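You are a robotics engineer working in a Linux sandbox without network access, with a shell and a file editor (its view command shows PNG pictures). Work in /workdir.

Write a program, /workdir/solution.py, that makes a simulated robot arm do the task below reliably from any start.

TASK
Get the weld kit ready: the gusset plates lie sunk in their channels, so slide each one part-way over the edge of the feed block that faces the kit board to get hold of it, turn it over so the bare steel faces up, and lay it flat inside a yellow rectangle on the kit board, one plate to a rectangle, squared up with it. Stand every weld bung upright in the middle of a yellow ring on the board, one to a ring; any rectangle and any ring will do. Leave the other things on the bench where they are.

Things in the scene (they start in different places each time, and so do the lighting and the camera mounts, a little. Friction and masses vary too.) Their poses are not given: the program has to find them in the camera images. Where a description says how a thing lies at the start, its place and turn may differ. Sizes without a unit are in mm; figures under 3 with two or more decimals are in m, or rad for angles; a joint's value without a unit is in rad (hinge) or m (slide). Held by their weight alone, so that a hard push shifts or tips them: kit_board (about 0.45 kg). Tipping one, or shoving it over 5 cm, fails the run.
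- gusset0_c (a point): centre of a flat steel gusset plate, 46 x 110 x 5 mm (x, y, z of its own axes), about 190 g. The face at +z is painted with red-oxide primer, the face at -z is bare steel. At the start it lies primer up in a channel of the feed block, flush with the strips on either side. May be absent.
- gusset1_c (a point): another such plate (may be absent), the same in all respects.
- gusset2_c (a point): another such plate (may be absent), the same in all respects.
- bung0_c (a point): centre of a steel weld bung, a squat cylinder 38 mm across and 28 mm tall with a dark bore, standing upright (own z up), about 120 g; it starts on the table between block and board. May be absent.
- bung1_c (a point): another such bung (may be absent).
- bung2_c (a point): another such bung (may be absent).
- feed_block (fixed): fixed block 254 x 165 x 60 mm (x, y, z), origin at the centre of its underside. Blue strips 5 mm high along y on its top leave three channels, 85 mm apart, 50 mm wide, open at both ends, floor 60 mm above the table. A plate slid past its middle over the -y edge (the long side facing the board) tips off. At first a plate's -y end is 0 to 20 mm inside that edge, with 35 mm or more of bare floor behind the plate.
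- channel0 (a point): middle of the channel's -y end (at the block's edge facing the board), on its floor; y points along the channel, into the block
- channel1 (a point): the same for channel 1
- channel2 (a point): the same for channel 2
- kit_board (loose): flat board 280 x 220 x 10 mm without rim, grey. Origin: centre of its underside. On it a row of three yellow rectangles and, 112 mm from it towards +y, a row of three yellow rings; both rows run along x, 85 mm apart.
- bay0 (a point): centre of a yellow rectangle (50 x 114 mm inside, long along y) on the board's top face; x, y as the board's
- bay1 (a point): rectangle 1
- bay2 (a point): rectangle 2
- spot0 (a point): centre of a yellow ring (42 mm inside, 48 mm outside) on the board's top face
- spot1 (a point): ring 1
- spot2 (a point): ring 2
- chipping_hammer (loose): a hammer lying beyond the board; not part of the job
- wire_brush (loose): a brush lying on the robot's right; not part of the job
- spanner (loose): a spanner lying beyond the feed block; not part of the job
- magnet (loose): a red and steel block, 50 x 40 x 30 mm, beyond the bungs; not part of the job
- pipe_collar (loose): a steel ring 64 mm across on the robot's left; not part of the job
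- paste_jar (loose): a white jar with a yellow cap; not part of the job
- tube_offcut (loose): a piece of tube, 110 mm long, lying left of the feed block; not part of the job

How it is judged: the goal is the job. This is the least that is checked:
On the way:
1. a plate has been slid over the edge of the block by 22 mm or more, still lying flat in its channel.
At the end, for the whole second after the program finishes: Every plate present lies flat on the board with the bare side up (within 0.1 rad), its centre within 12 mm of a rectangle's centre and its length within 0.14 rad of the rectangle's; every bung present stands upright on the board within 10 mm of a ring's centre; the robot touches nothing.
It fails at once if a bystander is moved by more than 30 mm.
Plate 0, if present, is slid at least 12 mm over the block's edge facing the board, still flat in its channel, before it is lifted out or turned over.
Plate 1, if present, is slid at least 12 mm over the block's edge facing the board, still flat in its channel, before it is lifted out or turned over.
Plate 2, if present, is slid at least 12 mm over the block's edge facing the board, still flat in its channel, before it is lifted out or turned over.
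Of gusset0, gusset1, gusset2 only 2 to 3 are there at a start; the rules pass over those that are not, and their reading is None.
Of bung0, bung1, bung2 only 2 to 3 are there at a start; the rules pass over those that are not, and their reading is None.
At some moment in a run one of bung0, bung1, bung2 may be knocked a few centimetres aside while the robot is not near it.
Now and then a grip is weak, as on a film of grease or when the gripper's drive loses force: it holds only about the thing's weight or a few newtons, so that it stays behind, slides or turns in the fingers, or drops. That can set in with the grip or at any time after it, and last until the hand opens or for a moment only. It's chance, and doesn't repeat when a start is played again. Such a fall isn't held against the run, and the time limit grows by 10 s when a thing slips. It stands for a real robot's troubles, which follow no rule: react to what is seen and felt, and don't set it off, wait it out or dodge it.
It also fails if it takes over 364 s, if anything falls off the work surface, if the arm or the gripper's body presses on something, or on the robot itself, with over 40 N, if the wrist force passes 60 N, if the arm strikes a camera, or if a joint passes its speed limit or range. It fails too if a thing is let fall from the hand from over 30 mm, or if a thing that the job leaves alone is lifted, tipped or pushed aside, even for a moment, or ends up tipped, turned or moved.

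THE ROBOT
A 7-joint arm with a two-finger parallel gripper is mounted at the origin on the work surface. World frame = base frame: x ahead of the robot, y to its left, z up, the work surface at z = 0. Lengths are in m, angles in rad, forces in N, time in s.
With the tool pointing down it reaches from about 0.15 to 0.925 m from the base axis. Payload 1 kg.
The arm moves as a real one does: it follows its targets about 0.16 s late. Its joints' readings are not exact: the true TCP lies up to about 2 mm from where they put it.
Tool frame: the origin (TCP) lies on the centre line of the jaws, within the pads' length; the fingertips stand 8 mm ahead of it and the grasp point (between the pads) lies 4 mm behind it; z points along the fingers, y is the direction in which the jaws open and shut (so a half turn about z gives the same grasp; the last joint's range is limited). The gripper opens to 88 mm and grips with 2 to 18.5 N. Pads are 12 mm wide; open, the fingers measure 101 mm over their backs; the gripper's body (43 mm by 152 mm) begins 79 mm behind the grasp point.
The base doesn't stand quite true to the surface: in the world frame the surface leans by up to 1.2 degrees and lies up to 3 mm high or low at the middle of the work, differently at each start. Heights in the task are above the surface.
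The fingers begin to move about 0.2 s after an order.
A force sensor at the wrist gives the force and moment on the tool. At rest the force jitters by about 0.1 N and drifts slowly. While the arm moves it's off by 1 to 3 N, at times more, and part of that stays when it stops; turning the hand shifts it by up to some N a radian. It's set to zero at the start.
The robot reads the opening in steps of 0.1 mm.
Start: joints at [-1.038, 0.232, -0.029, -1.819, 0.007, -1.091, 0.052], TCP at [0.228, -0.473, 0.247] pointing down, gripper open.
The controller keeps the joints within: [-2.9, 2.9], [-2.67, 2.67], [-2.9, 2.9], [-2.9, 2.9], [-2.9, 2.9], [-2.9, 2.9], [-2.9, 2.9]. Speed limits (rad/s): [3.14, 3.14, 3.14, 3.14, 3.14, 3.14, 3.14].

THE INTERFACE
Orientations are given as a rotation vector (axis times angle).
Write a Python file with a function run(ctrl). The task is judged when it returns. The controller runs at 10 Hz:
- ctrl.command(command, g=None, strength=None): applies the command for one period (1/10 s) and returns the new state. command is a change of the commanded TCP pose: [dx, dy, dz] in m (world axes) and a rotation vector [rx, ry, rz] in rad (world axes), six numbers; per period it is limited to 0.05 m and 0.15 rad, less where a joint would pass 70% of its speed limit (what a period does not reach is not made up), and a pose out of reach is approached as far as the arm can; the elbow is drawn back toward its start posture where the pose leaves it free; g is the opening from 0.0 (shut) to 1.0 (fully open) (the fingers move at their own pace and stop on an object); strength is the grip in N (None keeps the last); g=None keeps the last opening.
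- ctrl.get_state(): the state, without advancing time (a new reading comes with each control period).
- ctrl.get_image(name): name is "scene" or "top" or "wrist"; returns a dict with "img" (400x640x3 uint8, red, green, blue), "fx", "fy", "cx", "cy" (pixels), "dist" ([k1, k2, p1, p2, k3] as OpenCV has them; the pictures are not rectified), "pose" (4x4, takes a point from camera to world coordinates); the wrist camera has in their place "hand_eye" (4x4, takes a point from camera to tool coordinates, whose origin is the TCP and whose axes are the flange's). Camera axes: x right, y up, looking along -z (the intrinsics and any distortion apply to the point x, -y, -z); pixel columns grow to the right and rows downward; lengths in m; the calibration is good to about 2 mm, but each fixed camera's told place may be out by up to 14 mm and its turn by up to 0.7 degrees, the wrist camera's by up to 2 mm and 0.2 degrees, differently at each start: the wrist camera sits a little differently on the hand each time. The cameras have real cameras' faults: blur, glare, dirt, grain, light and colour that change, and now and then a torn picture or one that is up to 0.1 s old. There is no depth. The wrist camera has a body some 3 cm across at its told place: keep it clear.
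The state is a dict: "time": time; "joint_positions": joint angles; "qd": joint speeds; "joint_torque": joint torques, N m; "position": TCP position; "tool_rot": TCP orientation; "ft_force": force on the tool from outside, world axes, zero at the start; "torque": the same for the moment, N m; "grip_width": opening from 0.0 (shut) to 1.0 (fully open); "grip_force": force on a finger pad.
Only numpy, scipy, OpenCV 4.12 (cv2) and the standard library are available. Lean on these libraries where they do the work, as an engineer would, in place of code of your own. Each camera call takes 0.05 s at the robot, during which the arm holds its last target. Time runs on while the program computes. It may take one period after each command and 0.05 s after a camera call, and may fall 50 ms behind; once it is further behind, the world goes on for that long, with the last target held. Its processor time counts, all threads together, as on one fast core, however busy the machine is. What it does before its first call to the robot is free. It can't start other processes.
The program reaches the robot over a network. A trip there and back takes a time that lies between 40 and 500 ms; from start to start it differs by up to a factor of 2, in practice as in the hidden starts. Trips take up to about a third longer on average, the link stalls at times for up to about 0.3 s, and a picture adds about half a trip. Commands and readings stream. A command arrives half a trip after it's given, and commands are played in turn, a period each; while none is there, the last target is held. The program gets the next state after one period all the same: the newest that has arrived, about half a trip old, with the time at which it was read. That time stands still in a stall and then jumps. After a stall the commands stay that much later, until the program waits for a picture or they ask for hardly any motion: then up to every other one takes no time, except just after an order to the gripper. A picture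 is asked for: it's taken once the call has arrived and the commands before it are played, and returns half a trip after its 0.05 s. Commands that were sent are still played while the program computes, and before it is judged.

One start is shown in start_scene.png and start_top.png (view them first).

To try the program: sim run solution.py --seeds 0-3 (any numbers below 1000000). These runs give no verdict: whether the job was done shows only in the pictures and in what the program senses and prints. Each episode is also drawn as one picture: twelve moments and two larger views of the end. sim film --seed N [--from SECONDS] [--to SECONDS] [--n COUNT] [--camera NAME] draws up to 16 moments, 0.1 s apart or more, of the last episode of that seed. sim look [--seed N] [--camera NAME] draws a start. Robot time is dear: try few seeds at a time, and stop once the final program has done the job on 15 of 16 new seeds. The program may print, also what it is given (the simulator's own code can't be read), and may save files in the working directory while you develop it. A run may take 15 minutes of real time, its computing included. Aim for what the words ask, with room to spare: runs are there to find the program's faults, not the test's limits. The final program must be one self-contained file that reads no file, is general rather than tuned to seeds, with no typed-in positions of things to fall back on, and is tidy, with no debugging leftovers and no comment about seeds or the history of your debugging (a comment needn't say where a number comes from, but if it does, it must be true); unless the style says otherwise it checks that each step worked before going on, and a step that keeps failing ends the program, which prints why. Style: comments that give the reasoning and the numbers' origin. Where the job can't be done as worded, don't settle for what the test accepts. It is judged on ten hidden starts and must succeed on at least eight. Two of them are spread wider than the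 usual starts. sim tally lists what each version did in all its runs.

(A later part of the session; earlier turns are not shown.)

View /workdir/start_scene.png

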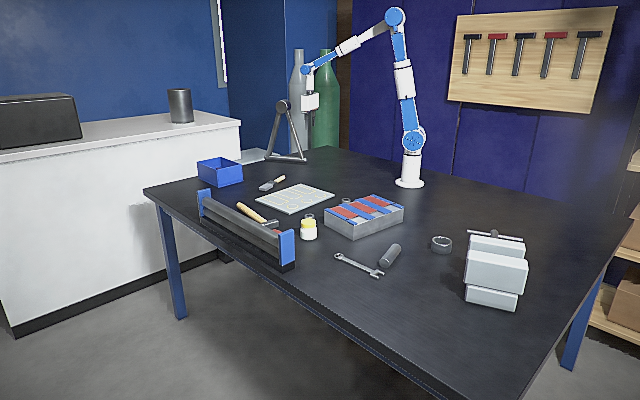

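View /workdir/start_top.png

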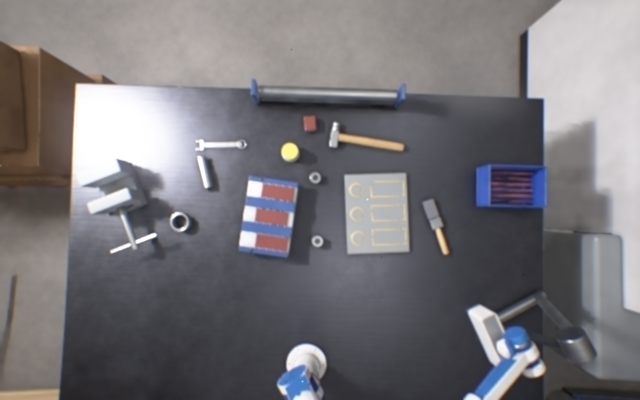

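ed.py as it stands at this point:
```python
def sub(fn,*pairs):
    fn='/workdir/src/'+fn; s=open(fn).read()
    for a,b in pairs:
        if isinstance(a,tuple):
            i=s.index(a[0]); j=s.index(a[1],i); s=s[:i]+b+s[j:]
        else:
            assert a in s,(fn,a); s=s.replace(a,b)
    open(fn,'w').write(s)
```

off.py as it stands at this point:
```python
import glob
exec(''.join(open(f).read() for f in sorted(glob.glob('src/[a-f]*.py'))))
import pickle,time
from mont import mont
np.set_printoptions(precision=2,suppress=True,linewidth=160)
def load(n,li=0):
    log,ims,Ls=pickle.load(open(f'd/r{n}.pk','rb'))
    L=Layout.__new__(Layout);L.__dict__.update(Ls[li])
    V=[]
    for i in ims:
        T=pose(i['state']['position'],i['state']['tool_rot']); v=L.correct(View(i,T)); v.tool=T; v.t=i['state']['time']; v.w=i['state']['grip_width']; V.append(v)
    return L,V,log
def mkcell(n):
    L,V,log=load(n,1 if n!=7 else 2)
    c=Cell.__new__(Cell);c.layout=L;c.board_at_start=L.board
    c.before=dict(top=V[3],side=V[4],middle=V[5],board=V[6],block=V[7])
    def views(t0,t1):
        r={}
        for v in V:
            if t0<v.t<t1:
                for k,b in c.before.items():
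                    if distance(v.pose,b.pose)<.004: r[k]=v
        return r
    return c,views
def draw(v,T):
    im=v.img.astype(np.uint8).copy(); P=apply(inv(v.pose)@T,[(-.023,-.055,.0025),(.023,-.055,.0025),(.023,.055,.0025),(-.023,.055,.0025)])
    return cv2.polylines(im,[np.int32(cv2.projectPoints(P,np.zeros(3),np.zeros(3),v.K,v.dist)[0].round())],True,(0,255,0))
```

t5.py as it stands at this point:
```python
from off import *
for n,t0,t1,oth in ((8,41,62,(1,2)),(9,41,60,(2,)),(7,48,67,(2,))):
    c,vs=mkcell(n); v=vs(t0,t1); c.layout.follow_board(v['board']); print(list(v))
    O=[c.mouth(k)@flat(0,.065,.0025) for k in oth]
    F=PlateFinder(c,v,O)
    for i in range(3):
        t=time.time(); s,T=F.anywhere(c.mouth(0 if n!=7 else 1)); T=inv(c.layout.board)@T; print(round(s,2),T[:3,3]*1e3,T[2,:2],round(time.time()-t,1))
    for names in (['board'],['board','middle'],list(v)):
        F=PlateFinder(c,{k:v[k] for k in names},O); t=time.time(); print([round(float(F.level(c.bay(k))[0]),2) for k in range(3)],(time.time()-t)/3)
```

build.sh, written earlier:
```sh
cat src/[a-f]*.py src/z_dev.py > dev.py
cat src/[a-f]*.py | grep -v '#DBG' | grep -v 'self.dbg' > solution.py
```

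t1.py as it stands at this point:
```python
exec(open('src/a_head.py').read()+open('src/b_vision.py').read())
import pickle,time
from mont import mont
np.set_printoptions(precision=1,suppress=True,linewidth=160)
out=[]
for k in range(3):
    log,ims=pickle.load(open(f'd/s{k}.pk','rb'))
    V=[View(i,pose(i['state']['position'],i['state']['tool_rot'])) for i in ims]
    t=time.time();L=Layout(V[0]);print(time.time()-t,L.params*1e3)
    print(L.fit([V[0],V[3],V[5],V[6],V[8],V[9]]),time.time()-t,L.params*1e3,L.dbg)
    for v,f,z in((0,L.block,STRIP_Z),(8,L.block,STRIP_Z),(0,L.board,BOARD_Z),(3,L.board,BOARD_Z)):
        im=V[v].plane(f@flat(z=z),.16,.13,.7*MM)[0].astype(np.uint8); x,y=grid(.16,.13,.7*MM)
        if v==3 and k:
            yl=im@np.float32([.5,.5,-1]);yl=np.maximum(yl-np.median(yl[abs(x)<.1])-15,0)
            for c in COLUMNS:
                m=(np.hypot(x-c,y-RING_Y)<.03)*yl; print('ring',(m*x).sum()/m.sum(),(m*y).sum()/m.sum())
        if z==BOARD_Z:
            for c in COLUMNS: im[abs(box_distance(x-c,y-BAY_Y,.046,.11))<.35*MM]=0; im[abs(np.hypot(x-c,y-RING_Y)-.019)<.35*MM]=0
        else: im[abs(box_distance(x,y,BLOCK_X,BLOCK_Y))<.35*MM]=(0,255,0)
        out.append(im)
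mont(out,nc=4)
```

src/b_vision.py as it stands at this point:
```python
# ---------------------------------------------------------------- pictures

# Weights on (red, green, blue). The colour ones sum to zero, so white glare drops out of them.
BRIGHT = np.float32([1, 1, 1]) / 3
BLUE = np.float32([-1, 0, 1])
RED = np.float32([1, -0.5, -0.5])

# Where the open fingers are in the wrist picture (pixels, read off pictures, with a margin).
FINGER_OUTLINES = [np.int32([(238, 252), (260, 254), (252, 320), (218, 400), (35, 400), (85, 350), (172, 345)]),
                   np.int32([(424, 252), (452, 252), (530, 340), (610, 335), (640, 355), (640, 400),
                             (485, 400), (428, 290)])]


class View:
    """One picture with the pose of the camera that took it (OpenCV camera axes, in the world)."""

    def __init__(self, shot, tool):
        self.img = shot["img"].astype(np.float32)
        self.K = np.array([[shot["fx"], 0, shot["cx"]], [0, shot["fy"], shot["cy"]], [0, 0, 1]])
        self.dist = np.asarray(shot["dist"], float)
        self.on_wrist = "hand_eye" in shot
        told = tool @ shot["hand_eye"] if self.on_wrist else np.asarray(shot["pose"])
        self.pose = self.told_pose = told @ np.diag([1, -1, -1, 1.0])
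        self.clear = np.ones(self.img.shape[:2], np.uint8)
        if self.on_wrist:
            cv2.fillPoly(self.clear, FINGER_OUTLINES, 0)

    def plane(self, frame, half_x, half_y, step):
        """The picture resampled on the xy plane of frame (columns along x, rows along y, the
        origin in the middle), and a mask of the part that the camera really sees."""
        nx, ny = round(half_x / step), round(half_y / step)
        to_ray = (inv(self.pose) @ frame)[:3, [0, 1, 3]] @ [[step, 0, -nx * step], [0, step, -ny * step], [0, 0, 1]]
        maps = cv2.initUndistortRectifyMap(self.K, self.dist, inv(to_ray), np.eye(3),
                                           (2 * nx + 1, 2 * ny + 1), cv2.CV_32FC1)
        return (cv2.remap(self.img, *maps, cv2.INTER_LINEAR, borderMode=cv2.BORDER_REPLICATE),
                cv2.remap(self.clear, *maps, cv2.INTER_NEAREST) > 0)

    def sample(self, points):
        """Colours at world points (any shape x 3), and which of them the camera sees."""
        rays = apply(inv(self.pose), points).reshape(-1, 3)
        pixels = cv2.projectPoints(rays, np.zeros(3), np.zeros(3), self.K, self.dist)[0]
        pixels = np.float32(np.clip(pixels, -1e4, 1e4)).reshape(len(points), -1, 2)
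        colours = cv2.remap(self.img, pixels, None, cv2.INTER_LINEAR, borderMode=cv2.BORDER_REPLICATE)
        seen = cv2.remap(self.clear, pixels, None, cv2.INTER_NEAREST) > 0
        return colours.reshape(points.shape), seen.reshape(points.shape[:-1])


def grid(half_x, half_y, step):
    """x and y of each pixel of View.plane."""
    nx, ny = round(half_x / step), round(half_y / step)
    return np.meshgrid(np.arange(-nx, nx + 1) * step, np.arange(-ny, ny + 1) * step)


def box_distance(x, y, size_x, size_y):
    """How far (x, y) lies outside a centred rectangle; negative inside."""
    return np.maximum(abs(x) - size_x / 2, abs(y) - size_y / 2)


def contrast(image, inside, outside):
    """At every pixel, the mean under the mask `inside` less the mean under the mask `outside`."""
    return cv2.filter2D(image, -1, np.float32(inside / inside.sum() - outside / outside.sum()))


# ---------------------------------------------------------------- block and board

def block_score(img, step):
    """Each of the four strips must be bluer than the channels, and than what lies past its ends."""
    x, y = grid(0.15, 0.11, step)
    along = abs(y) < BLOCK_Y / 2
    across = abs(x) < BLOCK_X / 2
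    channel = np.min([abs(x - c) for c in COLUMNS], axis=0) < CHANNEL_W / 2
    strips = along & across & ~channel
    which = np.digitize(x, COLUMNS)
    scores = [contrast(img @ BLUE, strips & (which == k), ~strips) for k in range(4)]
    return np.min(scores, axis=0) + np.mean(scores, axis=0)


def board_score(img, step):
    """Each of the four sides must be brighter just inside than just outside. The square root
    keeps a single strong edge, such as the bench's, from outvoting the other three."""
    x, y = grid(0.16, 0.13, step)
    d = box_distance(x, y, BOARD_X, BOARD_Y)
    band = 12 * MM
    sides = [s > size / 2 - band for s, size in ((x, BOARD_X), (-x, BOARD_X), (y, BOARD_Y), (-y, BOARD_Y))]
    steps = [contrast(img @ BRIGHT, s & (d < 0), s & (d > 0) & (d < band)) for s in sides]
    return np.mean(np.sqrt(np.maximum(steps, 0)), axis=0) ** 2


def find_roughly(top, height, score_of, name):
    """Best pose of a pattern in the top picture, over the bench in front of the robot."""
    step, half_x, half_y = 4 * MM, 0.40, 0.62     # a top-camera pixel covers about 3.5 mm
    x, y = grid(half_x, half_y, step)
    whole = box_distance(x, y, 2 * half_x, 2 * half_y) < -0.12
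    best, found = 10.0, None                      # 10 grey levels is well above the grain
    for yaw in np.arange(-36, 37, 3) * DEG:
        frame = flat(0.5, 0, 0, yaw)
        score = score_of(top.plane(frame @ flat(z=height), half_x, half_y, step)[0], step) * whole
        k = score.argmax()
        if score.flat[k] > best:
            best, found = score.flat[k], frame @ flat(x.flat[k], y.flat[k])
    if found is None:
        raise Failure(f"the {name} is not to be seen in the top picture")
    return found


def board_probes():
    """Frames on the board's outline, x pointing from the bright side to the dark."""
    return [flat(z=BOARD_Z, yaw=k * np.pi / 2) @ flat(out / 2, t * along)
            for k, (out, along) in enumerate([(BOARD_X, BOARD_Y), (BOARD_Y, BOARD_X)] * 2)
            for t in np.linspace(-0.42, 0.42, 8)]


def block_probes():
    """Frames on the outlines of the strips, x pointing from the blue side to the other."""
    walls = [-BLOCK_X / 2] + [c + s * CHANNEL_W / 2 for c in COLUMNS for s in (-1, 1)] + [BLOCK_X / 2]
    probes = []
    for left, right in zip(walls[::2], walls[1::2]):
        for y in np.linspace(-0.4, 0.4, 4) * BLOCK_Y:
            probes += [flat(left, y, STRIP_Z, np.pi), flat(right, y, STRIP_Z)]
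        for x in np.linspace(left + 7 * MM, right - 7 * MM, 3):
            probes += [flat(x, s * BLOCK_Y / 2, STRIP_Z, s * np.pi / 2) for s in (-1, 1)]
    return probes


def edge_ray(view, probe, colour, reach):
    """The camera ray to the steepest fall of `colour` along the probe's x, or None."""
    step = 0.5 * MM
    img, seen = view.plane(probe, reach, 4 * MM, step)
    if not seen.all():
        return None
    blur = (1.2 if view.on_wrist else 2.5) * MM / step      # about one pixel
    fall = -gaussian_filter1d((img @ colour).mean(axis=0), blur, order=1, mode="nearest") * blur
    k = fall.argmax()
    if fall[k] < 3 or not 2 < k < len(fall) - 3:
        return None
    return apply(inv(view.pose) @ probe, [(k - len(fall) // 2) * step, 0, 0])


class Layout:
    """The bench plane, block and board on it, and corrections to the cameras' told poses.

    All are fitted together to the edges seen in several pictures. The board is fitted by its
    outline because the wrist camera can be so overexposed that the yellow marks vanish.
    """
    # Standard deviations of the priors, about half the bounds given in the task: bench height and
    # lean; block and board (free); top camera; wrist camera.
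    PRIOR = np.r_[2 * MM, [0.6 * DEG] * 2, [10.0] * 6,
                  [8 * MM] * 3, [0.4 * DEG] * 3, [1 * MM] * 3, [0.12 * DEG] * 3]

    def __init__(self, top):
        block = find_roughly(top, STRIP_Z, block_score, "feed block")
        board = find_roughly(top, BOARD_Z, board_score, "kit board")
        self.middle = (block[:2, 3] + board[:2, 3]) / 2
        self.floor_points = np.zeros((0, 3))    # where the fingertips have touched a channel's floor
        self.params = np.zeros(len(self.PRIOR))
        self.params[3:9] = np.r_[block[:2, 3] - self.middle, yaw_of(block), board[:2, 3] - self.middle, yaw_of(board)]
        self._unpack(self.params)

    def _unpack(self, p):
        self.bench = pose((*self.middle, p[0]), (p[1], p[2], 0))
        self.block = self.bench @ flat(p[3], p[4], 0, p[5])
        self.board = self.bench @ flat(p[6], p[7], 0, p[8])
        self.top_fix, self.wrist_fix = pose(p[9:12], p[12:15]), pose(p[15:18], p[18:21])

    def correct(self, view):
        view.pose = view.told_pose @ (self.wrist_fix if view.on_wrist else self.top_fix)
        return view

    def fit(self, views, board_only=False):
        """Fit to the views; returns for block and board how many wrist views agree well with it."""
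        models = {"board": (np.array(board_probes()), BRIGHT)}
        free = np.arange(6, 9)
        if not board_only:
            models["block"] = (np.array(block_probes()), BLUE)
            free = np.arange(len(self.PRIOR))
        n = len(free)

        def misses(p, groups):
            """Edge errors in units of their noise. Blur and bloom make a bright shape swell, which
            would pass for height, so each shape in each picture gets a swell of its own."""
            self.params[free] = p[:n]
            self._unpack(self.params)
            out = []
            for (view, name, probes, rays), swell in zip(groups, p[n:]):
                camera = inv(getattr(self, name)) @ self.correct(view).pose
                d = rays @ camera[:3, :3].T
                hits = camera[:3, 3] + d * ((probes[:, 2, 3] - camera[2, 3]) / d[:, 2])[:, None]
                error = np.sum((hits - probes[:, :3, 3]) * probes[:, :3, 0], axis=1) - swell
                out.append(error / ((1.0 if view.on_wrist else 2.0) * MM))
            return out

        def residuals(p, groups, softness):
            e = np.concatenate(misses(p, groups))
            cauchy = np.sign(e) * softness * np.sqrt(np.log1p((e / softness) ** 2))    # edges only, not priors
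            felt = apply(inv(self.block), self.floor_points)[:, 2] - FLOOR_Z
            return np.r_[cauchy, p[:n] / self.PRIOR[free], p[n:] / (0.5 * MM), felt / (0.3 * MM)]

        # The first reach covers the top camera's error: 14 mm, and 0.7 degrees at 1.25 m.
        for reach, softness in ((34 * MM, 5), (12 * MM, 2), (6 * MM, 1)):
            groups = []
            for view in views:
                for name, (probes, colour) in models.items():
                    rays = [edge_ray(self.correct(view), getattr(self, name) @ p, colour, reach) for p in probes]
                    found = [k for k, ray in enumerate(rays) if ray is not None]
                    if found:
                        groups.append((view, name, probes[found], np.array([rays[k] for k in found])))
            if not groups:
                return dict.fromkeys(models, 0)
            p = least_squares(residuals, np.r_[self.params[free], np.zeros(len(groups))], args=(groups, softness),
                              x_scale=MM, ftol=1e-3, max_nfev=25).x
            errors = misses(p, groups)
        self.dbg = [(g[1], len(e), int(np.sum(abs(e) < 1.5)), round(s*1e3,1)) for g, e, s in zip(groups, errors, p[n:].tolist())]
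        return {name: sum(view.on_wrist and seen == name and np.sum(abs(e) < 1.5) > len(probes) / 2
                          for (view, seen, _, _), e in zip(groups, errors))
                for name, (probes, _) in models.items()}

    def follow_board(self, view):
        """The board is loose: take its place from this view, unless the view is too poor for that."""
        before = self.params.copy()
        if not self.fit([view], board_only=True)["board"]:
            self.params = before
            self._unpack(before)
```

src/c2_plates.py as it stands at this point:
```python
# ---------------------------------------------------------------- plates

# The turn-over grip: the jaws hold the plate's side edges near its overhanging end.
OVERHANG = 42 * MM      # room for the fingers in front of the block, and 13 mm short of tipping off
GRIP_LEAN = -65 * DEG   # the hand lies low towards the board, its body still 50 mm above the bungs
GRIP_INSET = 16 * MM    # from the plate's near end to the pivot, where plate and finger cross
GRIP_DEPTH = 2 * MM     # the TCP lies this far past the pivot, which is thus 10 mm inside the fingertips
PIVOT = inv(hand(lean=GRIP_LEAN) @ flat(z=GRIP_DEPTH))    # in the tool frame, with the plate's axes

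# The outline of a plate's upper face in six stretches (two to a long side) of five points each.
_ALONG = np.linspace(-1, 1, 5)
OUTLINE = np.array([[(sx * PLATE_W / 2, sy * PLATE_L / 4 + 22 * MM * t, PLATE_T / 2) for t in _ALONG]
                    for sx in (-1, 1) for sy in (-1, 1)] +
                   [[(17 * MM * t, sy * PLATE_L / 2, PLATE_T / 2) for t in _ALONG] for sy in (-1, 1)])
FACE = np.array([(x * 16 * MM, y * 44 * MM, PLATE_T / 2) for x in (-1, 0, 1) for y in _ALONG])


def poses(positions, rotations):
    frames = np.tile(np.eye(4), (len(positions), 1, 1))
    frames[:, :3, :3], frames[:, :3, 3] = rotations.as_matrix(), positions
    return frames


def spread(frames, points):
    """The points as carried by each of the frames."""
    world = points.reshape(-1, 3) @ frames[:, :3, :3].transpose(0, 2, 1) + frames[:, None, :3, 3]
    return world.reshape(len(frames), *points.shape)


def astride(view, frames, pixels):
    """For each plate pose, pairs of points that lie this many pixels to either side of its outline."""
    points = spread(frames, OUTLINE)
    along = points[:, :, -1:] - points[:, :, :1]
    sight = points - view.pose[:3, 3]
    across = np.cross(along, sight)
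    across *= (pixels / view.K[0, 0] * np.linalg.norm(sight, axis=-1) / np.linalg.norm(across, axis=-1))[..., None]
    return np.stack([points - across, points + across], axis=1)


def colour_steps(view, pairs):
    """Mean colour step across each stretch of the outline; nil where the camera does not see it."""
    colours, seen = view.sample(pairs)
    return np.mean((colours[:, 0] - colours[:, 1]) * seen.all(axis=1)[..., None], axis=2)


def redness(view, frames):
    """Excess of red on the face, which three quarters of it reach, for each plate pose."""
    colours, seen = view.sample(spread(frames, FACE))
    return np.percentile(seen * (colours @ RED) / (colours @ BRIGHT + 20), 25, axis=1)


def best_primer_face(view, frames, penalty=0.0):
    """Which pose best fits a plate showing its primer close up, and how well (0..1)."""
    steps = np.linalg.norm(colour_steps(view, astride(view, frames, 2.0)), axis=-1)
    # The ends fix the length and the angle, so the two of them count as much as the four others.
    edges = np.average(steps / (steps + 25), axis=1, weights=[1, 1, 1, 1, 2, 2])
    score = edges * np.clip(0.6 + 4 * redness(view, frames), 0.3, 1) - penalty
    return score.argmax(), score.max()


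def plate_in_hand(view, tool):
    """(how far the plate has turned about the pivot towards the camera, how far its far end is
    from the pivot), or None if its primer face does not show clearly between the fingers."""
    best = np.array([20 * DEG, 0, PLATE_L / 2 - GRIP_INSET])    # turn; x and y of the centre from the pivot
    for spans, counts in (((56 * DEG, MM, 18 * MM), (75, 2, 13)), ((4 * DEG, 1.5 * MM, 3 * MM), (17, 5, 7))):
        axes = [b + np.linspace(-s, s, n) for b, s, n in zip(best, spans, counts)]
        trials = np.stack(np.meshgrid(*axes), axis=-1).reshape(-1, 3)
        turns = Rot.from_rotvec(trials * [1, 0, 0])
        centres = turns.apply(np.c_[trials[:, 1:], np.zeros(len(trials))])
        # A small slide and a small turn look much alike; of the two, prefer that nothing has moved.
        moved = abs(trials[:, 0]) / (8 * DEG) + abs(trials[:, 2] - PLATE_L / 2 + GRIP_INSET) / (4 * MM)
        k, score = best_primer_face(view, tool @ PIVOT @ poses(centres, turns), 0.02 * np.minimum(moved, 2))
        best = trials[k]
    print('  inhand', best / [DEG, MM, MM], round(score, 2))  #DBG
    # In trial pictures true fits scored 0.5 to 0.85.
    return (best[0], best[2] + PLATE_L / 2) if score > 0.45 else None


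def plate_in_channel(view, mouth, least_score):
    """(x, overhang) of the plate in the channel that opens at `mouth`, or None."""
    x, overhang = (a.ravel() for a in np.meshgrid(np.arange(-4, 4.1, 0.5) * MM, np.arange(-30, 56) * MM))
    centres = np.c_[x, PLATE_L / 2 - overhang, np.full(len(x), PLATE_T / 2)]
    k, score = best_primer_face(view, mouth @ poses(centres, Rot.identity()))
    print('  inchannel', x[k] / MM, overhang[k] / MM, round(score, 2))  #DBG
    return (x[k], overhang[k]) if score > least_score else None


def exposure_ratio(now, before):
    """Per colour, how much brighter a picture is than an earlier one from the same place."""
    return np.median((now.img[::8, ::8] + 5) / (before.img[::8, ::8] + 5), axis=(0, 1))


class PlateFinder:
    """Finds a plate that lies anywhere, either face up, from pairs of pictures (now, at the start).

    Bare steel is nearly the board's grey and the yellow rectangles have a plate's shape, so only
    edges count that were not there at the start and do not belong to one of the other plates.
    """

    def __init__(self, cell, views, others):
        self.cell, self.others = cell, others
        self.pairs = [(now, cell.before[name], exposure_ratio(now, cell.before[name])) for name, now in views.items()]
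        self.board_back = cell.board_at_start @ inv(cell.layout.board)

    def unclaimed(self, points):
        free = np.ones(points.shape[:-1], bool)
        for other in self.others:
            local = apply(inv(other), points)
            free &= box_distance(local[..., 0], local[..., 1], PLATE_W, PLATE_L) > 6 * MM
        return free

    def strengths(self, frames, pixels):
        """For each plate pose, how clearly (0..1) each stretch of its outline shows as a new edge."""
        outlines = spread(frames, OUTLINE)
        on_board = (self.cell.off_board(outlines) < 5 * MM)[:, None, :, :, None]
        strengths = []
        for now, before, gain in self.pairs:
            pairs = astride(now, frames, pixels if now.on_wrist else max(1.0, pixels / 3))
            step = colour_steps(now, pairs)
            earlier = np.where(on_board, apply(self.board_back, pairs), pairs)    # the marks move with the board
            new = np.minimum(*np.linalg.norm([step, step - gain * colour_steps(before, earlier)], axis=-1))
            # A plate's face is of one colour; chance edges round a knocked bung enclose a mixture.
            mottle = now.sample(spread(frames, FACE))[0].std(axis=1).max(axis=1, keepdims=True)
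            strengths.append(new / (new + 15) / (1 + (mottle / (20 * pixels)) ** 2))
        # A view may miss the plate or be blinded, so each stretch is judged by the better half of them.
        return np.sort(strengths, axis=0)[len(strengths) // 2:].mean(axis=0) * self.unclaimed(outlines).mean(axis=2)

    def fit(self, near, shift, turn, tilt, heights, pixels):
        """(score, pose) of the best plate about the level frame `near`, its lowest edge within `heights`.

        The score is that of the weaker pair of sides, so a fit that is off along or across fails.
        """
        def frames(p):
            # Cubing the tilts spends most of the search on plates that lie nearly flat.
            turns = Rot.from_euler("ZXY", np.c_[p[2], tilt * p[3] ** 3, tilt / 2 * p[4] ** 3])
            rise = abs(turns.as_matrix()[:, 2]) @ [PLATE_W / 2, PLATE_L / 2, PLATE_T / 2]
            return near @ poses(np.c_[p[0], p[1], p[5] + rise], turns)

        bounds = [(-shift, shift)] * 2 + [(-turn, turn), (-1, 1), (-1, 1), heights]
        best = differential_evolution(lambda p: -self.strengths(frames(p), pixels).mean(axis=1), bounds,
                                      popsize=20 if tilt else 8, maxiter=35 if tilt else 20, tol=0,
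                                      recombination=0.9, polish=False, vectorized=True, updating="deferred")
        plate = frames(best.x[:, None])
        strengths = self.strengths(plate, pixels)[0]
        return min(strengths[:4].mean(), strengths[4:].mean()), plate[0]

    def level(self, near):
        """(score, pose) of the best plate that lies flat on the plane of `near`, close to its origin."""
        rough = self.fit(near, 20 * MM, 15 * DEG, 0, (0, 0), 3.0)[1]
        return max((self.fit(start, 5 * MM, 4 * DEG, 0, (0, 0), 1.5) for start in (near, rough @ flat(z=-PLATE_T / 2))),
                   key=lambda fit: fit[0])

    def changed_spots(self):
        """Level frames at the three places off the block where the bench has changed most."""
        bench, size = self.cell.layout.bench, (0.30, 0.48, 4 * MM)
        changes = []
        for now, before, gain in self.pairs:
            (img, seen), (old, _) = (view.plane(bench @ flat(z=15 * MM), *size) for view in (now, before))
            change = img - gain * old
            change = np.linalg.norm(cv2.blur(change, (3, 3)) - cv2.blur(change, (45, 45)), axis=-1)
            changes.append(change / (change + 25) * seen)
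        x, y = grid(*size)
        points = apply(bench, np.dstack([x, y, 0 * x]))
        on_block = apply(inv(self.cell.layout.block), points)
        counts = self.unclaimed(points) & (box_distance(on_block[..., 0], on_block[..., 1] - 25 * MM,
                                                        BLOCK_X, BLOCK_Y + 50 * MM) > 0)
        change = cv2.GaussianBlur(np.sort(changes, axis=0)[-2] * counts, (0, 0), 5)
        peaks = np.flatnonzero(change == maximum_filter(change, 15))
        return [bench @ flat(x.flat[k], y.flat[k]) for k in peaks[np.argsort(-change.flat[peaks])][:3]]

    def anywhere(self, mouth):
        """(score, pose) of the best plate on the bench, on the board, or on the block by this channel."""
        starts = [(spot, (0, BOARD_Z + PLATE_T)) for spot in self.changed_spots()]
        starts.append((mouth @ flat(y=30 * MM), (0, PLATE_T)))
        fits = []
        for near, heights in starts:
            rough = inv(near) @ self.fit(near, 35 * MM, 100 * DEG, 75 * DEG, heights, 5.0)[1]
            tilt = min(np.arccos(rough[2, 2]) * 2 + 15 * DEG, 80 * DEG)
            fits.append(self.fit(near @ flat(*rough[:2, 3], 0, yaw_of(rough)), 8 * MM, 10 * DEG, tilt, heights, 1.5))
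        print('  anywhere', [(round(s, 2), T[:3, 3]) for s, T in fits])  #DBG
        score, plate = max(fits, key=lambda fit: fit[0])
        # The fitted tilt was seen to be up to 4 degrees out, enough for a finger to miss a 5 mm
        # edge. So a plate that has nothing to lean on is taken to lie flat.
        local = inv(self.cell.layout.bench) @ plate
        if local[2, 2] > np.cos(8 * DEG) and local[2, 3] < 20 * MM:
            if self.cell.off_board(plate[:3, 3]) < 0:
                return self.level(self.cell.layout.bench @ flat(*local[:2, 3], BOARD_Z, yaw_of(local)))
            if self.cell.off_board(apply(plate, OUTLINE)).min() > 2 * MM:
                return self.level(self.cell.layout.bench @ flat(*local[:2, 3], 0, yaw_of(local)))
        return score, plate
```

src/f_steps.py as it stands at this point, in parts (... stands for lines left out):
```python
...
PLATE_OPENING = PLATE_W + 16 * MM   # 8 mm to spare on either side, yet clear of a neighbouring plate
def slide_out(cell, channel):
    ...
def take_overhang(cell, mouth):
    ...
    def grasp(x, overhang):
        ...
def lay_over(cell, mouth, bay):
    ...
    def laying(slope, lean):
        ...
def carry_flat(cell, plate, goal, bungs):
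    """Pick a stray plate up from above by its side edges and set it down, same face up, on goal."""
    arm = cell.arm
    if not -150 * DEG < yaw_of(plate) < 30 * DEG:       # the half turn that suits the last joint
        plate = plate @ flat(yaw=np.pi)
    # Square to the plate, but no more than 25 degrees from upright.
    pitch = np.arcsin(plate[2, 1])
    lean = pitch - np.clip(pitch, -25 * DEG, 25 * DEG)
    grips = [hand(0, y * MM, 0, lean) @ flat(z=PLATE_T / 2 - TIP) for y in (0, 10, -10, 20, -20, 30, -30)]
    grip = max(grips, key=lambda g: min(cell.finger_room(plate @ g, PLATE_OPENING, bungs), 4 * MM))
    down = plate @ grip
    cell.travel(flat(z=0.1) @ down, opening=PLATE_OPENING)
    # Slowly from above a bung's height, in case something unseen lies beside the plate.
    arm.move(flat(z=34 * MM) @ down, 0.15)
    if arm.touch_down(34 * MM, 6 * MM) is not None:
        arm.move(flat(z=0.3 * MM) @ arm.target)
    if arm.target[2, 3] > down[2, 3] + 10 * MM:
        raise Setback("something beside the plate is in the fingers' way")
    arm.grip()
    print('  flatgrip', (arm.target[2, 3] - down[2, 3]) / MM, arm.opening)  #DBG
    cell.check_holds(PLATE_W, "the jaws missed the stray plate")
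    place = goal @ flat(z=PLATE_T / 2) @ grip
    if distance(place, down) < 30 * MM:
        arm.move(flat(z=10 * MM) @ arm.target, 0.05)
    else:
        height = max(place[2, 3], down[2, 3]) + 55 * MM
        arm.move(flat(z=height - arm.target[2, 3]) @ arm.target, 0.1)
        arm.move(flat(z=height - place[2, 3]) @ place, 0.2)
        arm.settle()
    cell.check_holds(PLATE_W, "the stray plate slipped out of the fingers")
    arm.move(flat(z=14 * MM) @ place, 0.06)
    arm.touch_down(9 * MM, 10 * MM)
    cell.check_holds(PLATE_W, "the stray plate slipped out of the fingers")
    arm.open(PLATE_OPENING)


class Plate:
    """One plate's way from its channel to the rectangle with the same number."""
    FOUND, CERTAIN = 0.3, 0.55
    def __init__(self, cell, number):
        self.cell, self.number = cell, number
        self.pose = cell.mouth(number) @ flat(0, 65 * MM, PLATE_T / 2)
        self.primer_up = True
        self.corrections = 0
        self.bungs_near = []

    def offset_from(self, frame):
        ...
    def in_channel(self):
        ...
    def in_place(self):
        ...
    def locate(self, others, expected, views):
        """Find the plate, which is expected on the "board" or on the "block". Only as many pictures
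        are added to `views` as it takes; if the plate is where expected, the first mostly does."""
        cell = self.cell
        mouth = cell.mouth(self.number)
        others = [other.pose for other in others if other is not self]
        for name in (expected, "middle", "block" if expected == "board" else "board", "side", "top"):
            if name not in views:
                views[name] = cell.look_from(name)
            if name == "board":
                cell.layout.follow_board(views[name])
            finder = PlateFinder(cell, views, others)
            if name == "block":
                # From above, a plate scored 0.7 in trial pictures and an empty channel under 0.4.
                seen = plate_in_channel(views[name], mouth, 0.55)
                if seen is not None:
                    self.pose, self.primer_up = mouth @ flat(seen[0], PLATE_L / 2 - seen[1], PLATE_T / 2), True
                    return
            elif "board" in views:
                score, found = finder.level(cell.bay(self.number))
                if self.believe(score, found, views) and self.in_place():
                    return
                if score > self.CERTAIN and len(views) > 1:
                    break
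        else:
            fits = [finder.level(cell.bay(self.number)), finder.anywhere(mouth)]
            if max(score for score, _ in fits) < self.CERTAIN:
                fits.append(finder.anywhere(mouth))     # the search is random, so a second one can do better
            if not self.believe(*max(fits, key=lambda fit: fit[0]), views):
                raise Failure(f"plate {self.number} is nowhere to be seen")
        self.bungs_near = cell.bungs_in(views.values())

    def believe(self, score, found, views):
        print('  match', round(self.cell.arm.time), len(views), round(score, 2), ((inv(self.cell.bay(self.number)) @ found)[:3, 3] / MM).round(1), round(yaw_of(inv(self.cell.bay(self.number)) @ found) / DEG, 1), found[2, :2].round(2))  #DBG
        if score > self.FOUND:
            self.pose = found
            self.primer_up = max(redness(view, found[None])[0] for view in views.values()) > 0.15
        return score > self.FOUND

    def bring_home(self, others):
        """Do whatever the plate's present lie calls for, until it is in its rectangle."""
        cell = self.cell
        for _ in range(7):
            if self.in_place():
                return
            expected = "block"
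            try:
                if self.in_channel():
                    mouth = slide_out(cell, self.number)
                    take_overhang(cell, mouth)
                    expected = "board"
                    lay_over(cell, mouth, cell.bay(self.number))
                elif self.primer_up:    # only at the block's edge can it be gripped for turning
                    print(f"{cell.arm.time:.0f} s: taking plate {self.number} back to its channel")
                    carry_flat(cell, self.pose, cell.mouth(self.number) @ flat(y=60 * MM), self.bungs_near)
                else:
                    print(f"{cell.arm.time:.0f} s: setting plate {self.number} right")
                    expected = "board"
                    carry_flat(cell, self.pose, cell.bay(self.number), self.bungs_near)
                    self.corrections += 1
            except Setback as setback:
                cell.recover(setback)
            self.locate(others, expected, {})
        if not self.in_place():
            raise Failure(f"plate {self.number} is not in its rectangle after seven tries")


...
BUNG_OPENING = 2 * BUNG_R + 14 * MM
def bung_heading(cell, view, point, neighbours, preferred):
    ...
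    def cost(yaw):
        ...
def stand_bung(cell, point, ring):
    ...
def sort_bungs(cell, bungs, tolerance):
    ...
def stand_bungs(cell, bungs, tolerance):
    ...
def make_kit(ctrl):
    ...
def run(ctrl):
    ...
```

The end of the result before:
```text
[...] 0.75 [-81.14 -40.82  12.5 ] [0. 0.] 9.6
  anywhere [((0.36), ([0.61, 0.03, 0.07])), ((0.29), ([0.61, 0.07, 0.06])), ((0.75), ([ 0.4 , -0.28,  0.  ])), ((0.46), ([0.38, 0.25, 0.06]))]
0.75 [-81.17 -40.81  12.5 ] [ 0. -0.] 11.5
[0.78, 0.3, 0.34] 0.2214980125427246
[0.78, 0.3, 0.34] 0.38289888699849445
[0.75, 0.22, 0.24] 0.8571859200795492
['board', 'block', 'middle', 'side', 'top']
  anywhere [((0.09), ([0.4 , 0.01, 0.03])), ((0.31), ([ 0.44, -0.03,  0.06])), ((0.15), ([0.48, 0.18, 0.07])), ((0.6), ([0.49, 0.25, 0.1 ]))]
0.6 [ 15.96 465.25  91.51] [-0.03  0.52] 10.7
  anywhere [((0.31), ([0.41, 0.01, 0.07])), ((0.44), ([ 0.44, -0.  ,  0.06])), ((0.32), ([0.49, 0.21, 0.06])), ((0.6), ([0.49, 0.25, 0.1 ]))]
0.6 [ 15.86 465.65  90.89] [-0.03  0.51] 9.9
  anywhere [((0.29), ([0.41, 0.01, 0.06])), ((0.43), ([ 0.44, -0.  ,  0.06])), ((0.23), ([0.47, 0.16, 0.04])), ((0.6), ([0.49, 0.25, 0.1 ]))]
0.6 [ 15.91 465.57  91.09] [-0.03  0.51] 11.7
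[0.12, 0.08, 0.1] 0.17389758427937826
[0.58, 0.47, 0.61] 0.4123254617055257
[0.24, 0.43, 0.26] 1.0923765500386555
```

```bash
cd /workdir; python3 - <<'E'
from ed import sub
sub('b_vision.py',
(('        rays = apply(inv(self.pose), points)','        colours = cv2.remap(self.img, pixels'),'''        # cv2.projectPoints also works out Jacobians, which is too slow for the plate search.
        x, y, z = np.float32(apply(inv(self.pose), points.reshape(-1, 3)).T).reshape(3, len(points), -1)
        x, y = x / z, y / z
        k1, k2, p1, p2, k3 = self.dist.tolist()
        r2 = x * x + y * y
        scale = 1 + r2 * (k1 + r2 * (k2 + r2 * k3)) + 2 * (p1 * y + p2 * x)
        pixels = cv2.transform(np.dstack([x * scale + p2 * r2, y * scale + p1 * r2]), self.K[:2])
'''))
sub('c2_plates.py',
('''        # A view may miss the plate or be blinded, so each stretch is judged by the better half of them.
        return np.sort(strengths, axis=0)[len(strengths) // 2:].mean(axis=0) * self.unclaimed(outlines).mean(axis=2)''',
'''        # A view may miss the plate or be blinded, so each stretch is judged by its best one or two.
        best = np.sort(strengths, axis=0)[-2 if len(strengths) > 3 else -1:]
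        return best.mean(axis=0) * self.unclaimed(outlines).mean(axis=2)'''),
('(20 * pixels)','(25 * pixels)'),
('''        return min(strengths[:4].mean(), strengths[4:].mean()), plate[0]''',
'''        # Nine pixels reach across the yellow line, so an empty rectangle shows no such step at all.
        stands_out = np.median(self.strengths(plate, 9.0))
        self.dbg = np.round([strengths[:4].mean(), strengths[4:].mean(), stands_out], 2)
        return min(strengths[:4].mean(), strengths[4:].mean(), 1.5 * stands_out), plate[0]'''),
('''            fits.append(self.fit(near @ flat(*rough[:2, 3], 0, yaw_of(rough)), 8 * MM, 10 * DEG, tilt, heights, 1.5))
''','''            score, plate = self.fit(near @ flat(*rough[:2, 3], 0, yaw_of(rough)), 8 * MM, 10 * DEG, tilt, heights, 1.5)
            # Chance fits are mostly tilted ones, and they are not red.
            if self.shows_primer(plate):
                score *= 1.3
            elif self.cell.off_block(plate[:3, 3]) < 0:     # that is the emptied channel
                score = 0.0
            elif plate[2, 2] < np.cos(10 * DEG):
                score *= 0.7
            fits.append((score, plate))
'''),
('''    def changed_spots''','''    def shows_primer(self, plate):
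        """Red in two views if there are more, as something red may lie behind a false fit in one."""
        reds = sorted(redness(now, plate[None])[0] for now, _, _ in self.pairs)
        return reds[-1] > 0.15 and (len(reds) < 4 or reds[-2] > 0.05)

    def changed_spots'''))
sub('f_steps.py',('def believe(self, score, found, views)','def believe(self, score, found, finder)'),
('max(redness(view, found[None])[0] for view in views.values()) > 0.15','finder.shows_primer(found)'),('len(views), round(score','len(finder.pairs), round(score'),
('self.believe(score, found, views)','self.believe(score, found, finder)'),('key=lambda fit: fit[0]), views)','key=lambda fit: fit[0]), finder)'))
E
cat > t5.py <<'E'
from off import *
o=[]
for n,t0,t1,oth in ((8,41,62,(1,2)),(9,41,60,(2,)),(7,48,67,(2,)),(5,47,50,()),(6,50,54,())):
    c,vs=mkcell(n); v=vs(t0,t1); c.layout.follow_board(v['board']); print(n,list(v))
    O=[c.mouth(k)@flat(0,.065,.0025) for k in oth]
    F=PlateFinder(c,v,O)
    for i in range(2*(len(v)>1)):
        t=time.time(); s,T=F.anywhere(c.mouth(0 if n!=7 else 1)); o.append(draw(v['middle'],T)); T=inv(c.layout.board)@T; print(round(s,2),T[:3,3]*1e3,T[2,:2],round(time.time()-t,1))
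    for names in (['board'],['board','middle'],list(v))[:len(v)]:
        F=PlateFinder(c,{k:v[k] for k in names},O); t=time.time(); print([(round(float(F.level(c.bay(k))[0]),2),F.dbg.tolist()) for k in range(3)],round((time.time()-t)/3,2))
mont(o)
E
OMP_NUM_THREADS=1 python3 t5.py | sed 's/np.float64//g;s/array//g'
```

View /workdir/d/m.png

```text
8 ['board', 'middle', 'block', 'side', 'top']
  anywhere [((0.85), ([ 0.45, -0.17,  0.01])), ((0.31), ([0.55, 0.04, 0.06])), (0.0, ([0.45, 0.12, 0.06])), (0.0, ([0.48, 0.11, 0.12]))]
0.85 [-54.32 165.7    7.9 ] [-0.06 -0.05] 4.1
  anywhere [((0.85), ([ 0.45, -0.17,  0.01])), ((0.31), ([0.52, 0.03, 0.04])), ((0.23), ([0.44, 0.15, 0.03])), (0.0, ([0.48, 0.12, 0.07]))]
0.85 [-53.9 166.    9.2] [-0.01 -0.02] 4.2
[(0.26, [0.26, 0.29, 0.25]), (0.3, [0.3, 0.38, 0.18]), (0.3, [0.41, 0.25, 0.26])] 0.16
[(0.32, [0.27, 0.45, 0.25]), (0.33, [0.33, 0.4, 0.34]), (0.36, [0.35, 0.36, 0.24])] 0.18
[(0.27, [0.27, 0.46, 0.25]), (0.31, [0.29, 0.36, 0.28]), (0.29, [0.25, 0.46, 0.33])] 0.34
9 ['board', 'middle', 'block', 'side', 'top']
  anywhere [((0.22), ([0.63, 0.04, 0.05])), ((0.35), ([0.61, 0.06, 0.06])), ((0.79), ([ 0.4 , -0.28,  0.01])), (0.0, ([0.38, 0.22, 0.11]))]
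0.79 [-80.87 -41.21  12.5 ] [ 0. -0.] 5.1
  anywhere [((0.37), ([0.61, 0.03, 0.07])), ((0.35), ([0.6 , 0.06, 0.06])), ((0.79), ([ 0.4 , -0.28,  0.01])), (0.0, ([0.38, 0.25, 0.06]))]
0.79 [-80.9  -41.17  12.5 ] [-0.  0.] 5.8
[(0.78, [0.78, 0.8, 0.78]), (0.18, [0.3, 0.45, 0.12]), (0.13, [0.35, 0.35, 0.09])] 0.17
[(0.78, [0.78, 0.8, 0.78]), (0.19, [0.3, 0.45, 0.12]), (0.13, [0.35, 0.34, 0.08])] 0.26
[(0.79, [0.79, 0.81, 0.8]), (0.21, [0.29, 0.38, 0.14]), (0.13, [0.32, 0.34, 0.09])] 0.51
7 ['board', 'block', 'middle', 'side', 'top']
  anywhere [((0.29), ([0.41, 0.01, 0.06])), ((0.41), ([0.44, 0.01, 0.06])), (0.0, ([0.48, 0.21, 0.06])), (0.0, ([0.49, 0.24, 0.1 ]))]
0.41 [-50.89 224.77  55.8 ] [-0.03 -0.98] 5.0
  anywhere [((0.3), ([0.41, 0.  , 0.06])), ((0.4), ([0.44, 0.01, 0.06])), ((0.3), ([0.48, 0.2 , 0.06])), (0.0, ([0.49, 0.25, 0.09]))]
0.4 [-50.31 224.79  55.74] [-0.04 -0.98] 5.0
[(0.0, [0.0, 0.38, 0.0]), (0.03, [0.07, 0.35, 0.02]), (0.0, [0.09, 0.32, 0.0])] 0.14
[(0.21, [0.62, 0.59, 0.14]), (0.51, [0.51, 0.58, 0.49]), (0.18, [0.66, 0.61, 0.12])] 0.24
[(0.2, [0.36, 0.4, 0.11]), (0.62, [0.62, 0.69, 0.68]), (0.17, [0.39, 0.51, 0.1])] 0.51
5 ['board']
[(0.64, [0.75, 0.64, 0.78]), (0.2, [0.28, 0.2, 0.11]), (0.22, [0.31, 0.23, 0.13])] 0.17
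6 ['board']
[(0.7, [0.72, 0.7, 0.75]), (0.11, [0.12, 0.2, 0.05]), (0.13, [0.13, 0.21, 0.09])] 0.12
```

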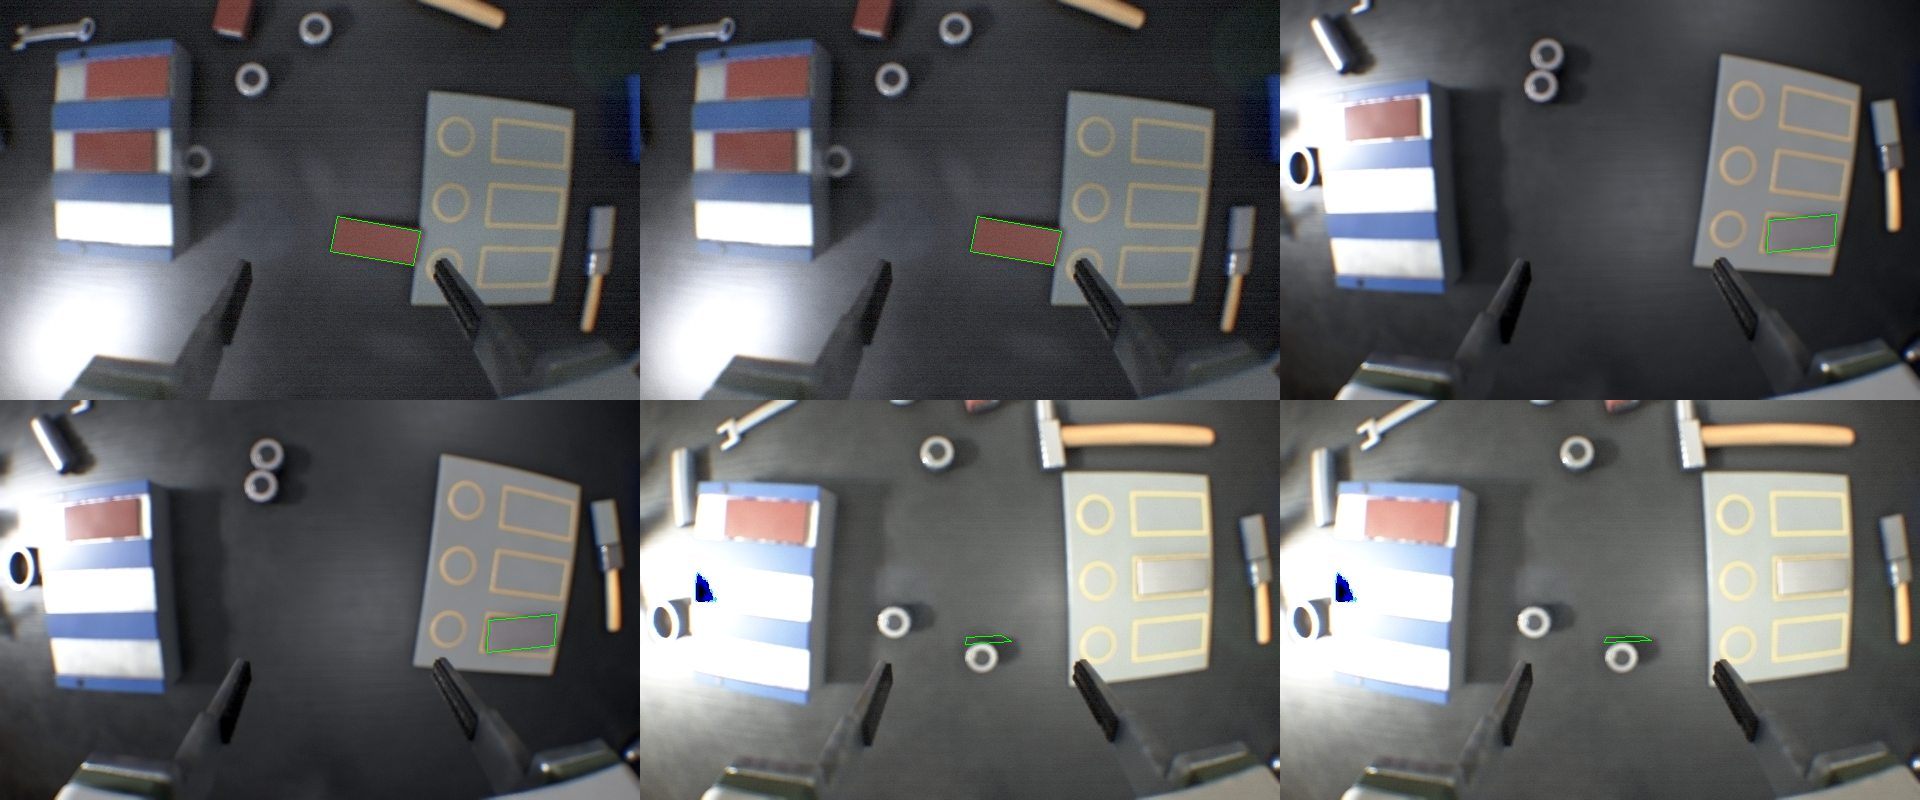

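```bash
cd /workdir; python3 - <<'E'
from ed import sub
sub('b_vision.py',('shot["img"].astype(np.float32)','cv2.GaussianBlur(shot["img"].astype(np.float32), (0, 0), 0.7)     # against the grain'))
sub('c2_plates.py',
('at the three places off the block where the bench has changed most.','where the picture has changed most: three on the bench, and one on the board,\n        where a plate shows too faintly to compete with those.'),
('''        return [bench @ flat(x.flat[k], y.flat[k]) for k in peaks[np.argsort(-change.flat[peaks])][:3]]''',
'''        spots = [bench @ flat(x.flat[k], y.flat[k]) for k in peaks[np.argsort(-change.flat[peaks])]]
        return ([spot for spot in spots if self.cell.off_board(spot[:3, 3]) > -15 * MM][:3]
                + [spot for spot in spots if self.cell.off_board(spot[:3, 3]) <= -15 * MM][:1])'''),
('''            if self.shows_primer(plate):
''','''            if plate[2, 2] < np.cos(35 * DEG) and self.cell.off_block(plate[:3, 3]) > PLATE_L / 2:
                score = 0.0                                 # only the block could hold it that steep
            elif self.shows_primer(plate):
'''))
sub('f_steps.py',
('    FOUND, CERTAIN = 0.3, 0.55','''    # PlateFinder scores. In trial pictures plates scored 0.5 to 0.85, empty rectangles 0.35 at most.
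    FOUND, CERTAIN = 0.38, 0.55'''),
('''        self.corrections = 0
''','''        self.felt_home = False      # the fingers felt it until they opened over its rectangle
        self.corrections = 0
'''),
(('            if not self.believe(*max','        self.bungs_near = cell.bungs_in'),'''            score, found = max(fits, key=lambda fit: fit[0])
            if self.felt_home and score < self.CERTAIN:
                score, found = fits[0]
                if score <= self.FOUND:
                    print(f"plate {self.number} does not show against the board; only the fingers confirm it")
                    self.pose, self.primer_up = cell.bay(self.number) @ flat(z=PLATE_T / 2), False
                    return
            if not self.believe(score, found, finder):
                raise Failure(f"plate {self.number} is nowhere to be seen")
'''),
('''            expected = "block"
''','''            expected, self.felt_home = "block", False
'''),
('''                    self.corrections += 1
''','''                    self.corrections += 1
                self.felt_home = expected == "board"
'''))
E
OMP_NUM_THREADS=1 python3 t5.py | grep -v anyw; sh build.sh
mk(){ (cat dev.py inj.py; echo "PLAN=$2") > i$1.py; sim run i$1.py --seeds $1 | sed 's/np.float64//g;s/array//g;s/np.int64//g'; }
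mk 4 "{1:('weak',22,12),2:('weak',45,300),4:('drop',30,5)}"; mk 5 "{1:('drop',25,5)}"
```

```text
8 ['board', 'middle', 'block', 'side', 'top']
0.84 [-53.91 165.5   11.22] [ 0.01 -0.16] 6.8
0.84 [-53.71 165.6   12.36] [ 0.   -0.18] 6.9
[(0.17, [0.17, 0.34, 0.15]), (0.22, [0.18, 0.37, 0.21]), (0.24, [0.24, 0.28, 0.16])] 0.19
[(0.23, [0.23, 0.4, 0.19]), (0.25, [0.21, 0.29, 0.2]), (0.28, [0.27, 0.28, 0.2])] 0.27
[(0.23, [0.23, 0.29, 0.23]), (0.22, [0.18, 0.28, 0.25]), (0.24, [0.22, 0.26, 0.3])] 0.51
9 ['board', 'middle', 'block', 'side', 'top']
0.78 [-81.   -41.46  12.5 ] [ 0. -0.] 7.0
0.78 [-80.93 -41.38  12.5 ] [ 0. -0.] 7.1
[(0.77, [0.77, 0.8, 0.78]), (0.12, [0.28, 0.35, 0.08]), (0.11, [0.32, 0.32, 0.07])] 0.19
[(0.77, [0.77, 0.8, 0.78]), (0.18, [0.27, 0.36, 0.12]), (0.12, [0.32, 0.32, 0.07])] 0.24
[(0.78, [0.78, 0.8, 0.8]), (0.18, [0.26, 0.32, 0.12]), (0.12, [0.3, 0.31, 0.07])] 0.54
7 ['board', 'block', 'middle', 'side', 'top']
0.6 [  1.48 -37.74  12.5 ] [-0. -0.] 6.8
0.0 [-80.62 226.99  56.85] [ 0.   -0.95] 6.3
[(0.0, [0.02, 0.32, 0.0]), (0.03, [0.07, 0.34, 0.02]), (0.0, [0.1, 0.31, 0.0])] 0.17
[(0.22, [0.6, 0.56, 0.14]), (0.49, [0.49, 0.57, 0.5]), (0.13, [0.64, 0.59, 0.08])] 0.27
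[(0.19, [0.33, 0.36, 0.12]), (0.6, [0.6, 0.66, 0.68]), (0.23, [0.34, 0.44, 0.15])] 0.44
5 ['board']
[(0.61, [0.74, 0.61, 0.79]), (0.16, [0.21, 0.16, 0.12]), (0.19, [0.24, 0.24, 0.09])] 0.14
6 ['board']
[(0.7, [0.71, 0.7, 0.76]), (0.11, [0.11, 0.34, 0.08]), (0.1, [0.1, 0.15, 0.07])] 0.13
seed 4: ran (271.02 s, 7.74 s of it while the program computed)
  peaks (forces smoothed over 0.04 s; joint_speed as a share of its limit): {'wrist_N': 10.32, 'joint_speed': 0.6}
  printed:
      fit {'board': (3), 'block': (2)} [   1.1   -1.7    9.9   12.6  273.9 -100.2   -3.7 -285.1  -96.5    3.2   -2.8  -10.8    3.4    0.8   -8.2   -1.4    0.9    0.6    0.6    1.9   -0.7]
    15 s: found 3 plates and 3 bungs
      touch 2.1400312671649644
      inchannel 3.0 40.0 0.3
      load 0.34508515591760586
      INJECT weak 31.6917
      inhand [-22.3784  -0.5     41.    ] 0.33
      inhand [-22.3784  -0.5     41.    ] 0.33
      match 53 1 0.65 [ 1.3 -7.6  2.5] 1.7 [-0.01 -0.  ]
      match 57 2 0.66 [ 0.9 -7.4  2.5] 0.9 [-0.01 -0.  ]
    57 s: setting plate 0 right
      flatgrip 2.714424397724957 0.0452582841579664
      INJECT weak 72.1667
      match 77 1 0.69 [ 0.5 -0.4  2.5] 0.2 [-0.01 -0.  ]
      touch 0.051097811592938636
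      inchannel 3.5 42.0 0.36
      load 0.41416891647404036
      inhand [ 1.3378 -1.     41.    ] 0.76
      match 109 1 0.65 [ 1.5 -0.2  2.5] 0.6 [-0.01 -0.  ]
      touch -0.08279334373902797
      inchannel 2.0 41.0 0.59
      load 0.31367742647996255
      INJECT drop 129.2083
      inhand [-20.8649   0.25    39.    ] 0.22
      inhand [-25.4054  -1.      59.    ] 0.19
    133 s: the plate fell on the way
      match 137 1 0.14 [-0.3  1.6  2.5] -1.8 [-0.01 -0.  ]
      match 141 2 0.17 [2.7 1.6 2.5] 0.3 [-0.01 -0.  ]
      inchannel -0.5 -4.0 0.39
      match 150 4 0.13 [1.9 2.  2.5] 0.4 [-0.01 -0.  ]
      match 154 5 0.13 [1.8 1.9 2.5] -0.1 [-0.01 -0.  ]
      anywhere [((0.86), ([ 0.5437, -0.0232,  0.0068])), (0.0, ([0.3849, 0.1991, 0.0609])), (0.0, ([0.6585, 0.3931, 0.044 ])), (0.0, ([ 0.4409, -0.4439,  0.0562])), (0.0, ([0.5812, 0.1675, 0.1053]))]
      match 154 5 0.86 [-58.8 375.   -7.5] -6.4 [-0.01 -0.  ]
    154 s: setting plate 2 right
      flatgrip 1.4228925712615106 0.0452582841579664
      match 184 1 0.68 [ 1.1 -1.1  2.5] 0.0 [-0.01 -0.  ]
      bungs 2 [([-42. , 198.8]), ([ 70.2, 348.1]), ([118.8, 218.7])]
      bung 206 -140.0 0.7290259426552987
      bung 224 -140.0 1.0741016153389231
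      bung 241 -90.0 1.951587706172094
      bungs 1 [([0.8, 2.1]), ([-84.6,   0.7]), ([88.2,  2.7])]
      bung 264 -140.0 0.8440161869936388
      bungs 1 [([0.8, 2.1]), ([-84.6,   0.7]), ([87.2,  2.6])]
      match 269 1 0.69 [ 0.5 -0.5  2.5] 0.1 [-0.01 -0.  ]
      match 269 1 0.65 [1.5 0.3 2.5] 0.5 [-0.01 -0.  ]
      match 269 1 0.68 [ 1.  -1.2  2.5] 0.2 [-0.01 -0.  ]
    269 s: the kit is ready
    rec 10
seed 4 drawn, picture: /workdir/pics/film_15_4.png
1 run
seed 5: ran (71.45 s, 9.42 s of it while the program computed)
  peaks (forces smoothed over 0.04 s; joint_speed as a share of its limit): {'wrist_N': 10.62, 'joint_speed': 0.49}
  printed:
      fit {'board': (3), 'block': (2)} [  -3.2   18.2    7.4   31.   283.4  -51.5  -33.9 -283.3 -135.5   -4.4    0.3   -5.5   -0.3    3.5   -9.7   -1.1    1.    -0.6   -2.2   -0.3   -4.1]
    16 s: found 3 plates and 3 bungs
      touch 0.29351545918077093
      inchannel 3.0 40.0 0.7
      load 0.3204104289231194
      INJECT drop 34.175
      inhand [17.9865  1.75   55.    ] 0.35
      inhand [18.4865  1.75   55.    ] 0.36
    39 s: the plate fell on the way
      match 43 1 0.09 [1.5 1.7 2.5] -0.3 [-0.01  0.02]
      match 47 2 0.12 [3.1 0.7 2.5] 0.3 [-0.01  0.02]
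      inchannel -2.0 -3.0 0.43
      match 57 4 0.12 [-2.1 -2.   2.5] -0.5 [-0.01  0.02]
      match 62 5 0.12 [-2.3 -2.1  2.5] -0.1 [-0.01  0.02]
      anywhere [(0.0, ([0.4738, 0.0605, 0.0459])), (0.0, ([ 0.6117, -0.1097,  0.0628])), (0.0, ([0.4593, 0.2066, 0.0665])), ((0.08), ([ 0.4141, -0.3443,  0.027 ])), (0.0, ([0.4881, 0.1843, 0.071 ]))]
      anywhere [(0.0, ([0.4603, 0.0776, 0.0556])), (0.0, ([ 0.6127, -0.1103,  0.0621])), (0.0, ([0.4601, 0.2077, 0.0602])), (0.0, ([ 0.4062, -0.3161,  0.0572])), (0.0, ([0.4826, 0.181 , 0.1151]))]
      match 62 5 0.12 [-1.8 -1.9  2.5] -0.2 [-0.01  0.02]
    Stopped: plate 0 is nowhere to be seen
    rec 11
seed 5 drawn, picture: /workdir/pics/film_16_5.png
1 run
```

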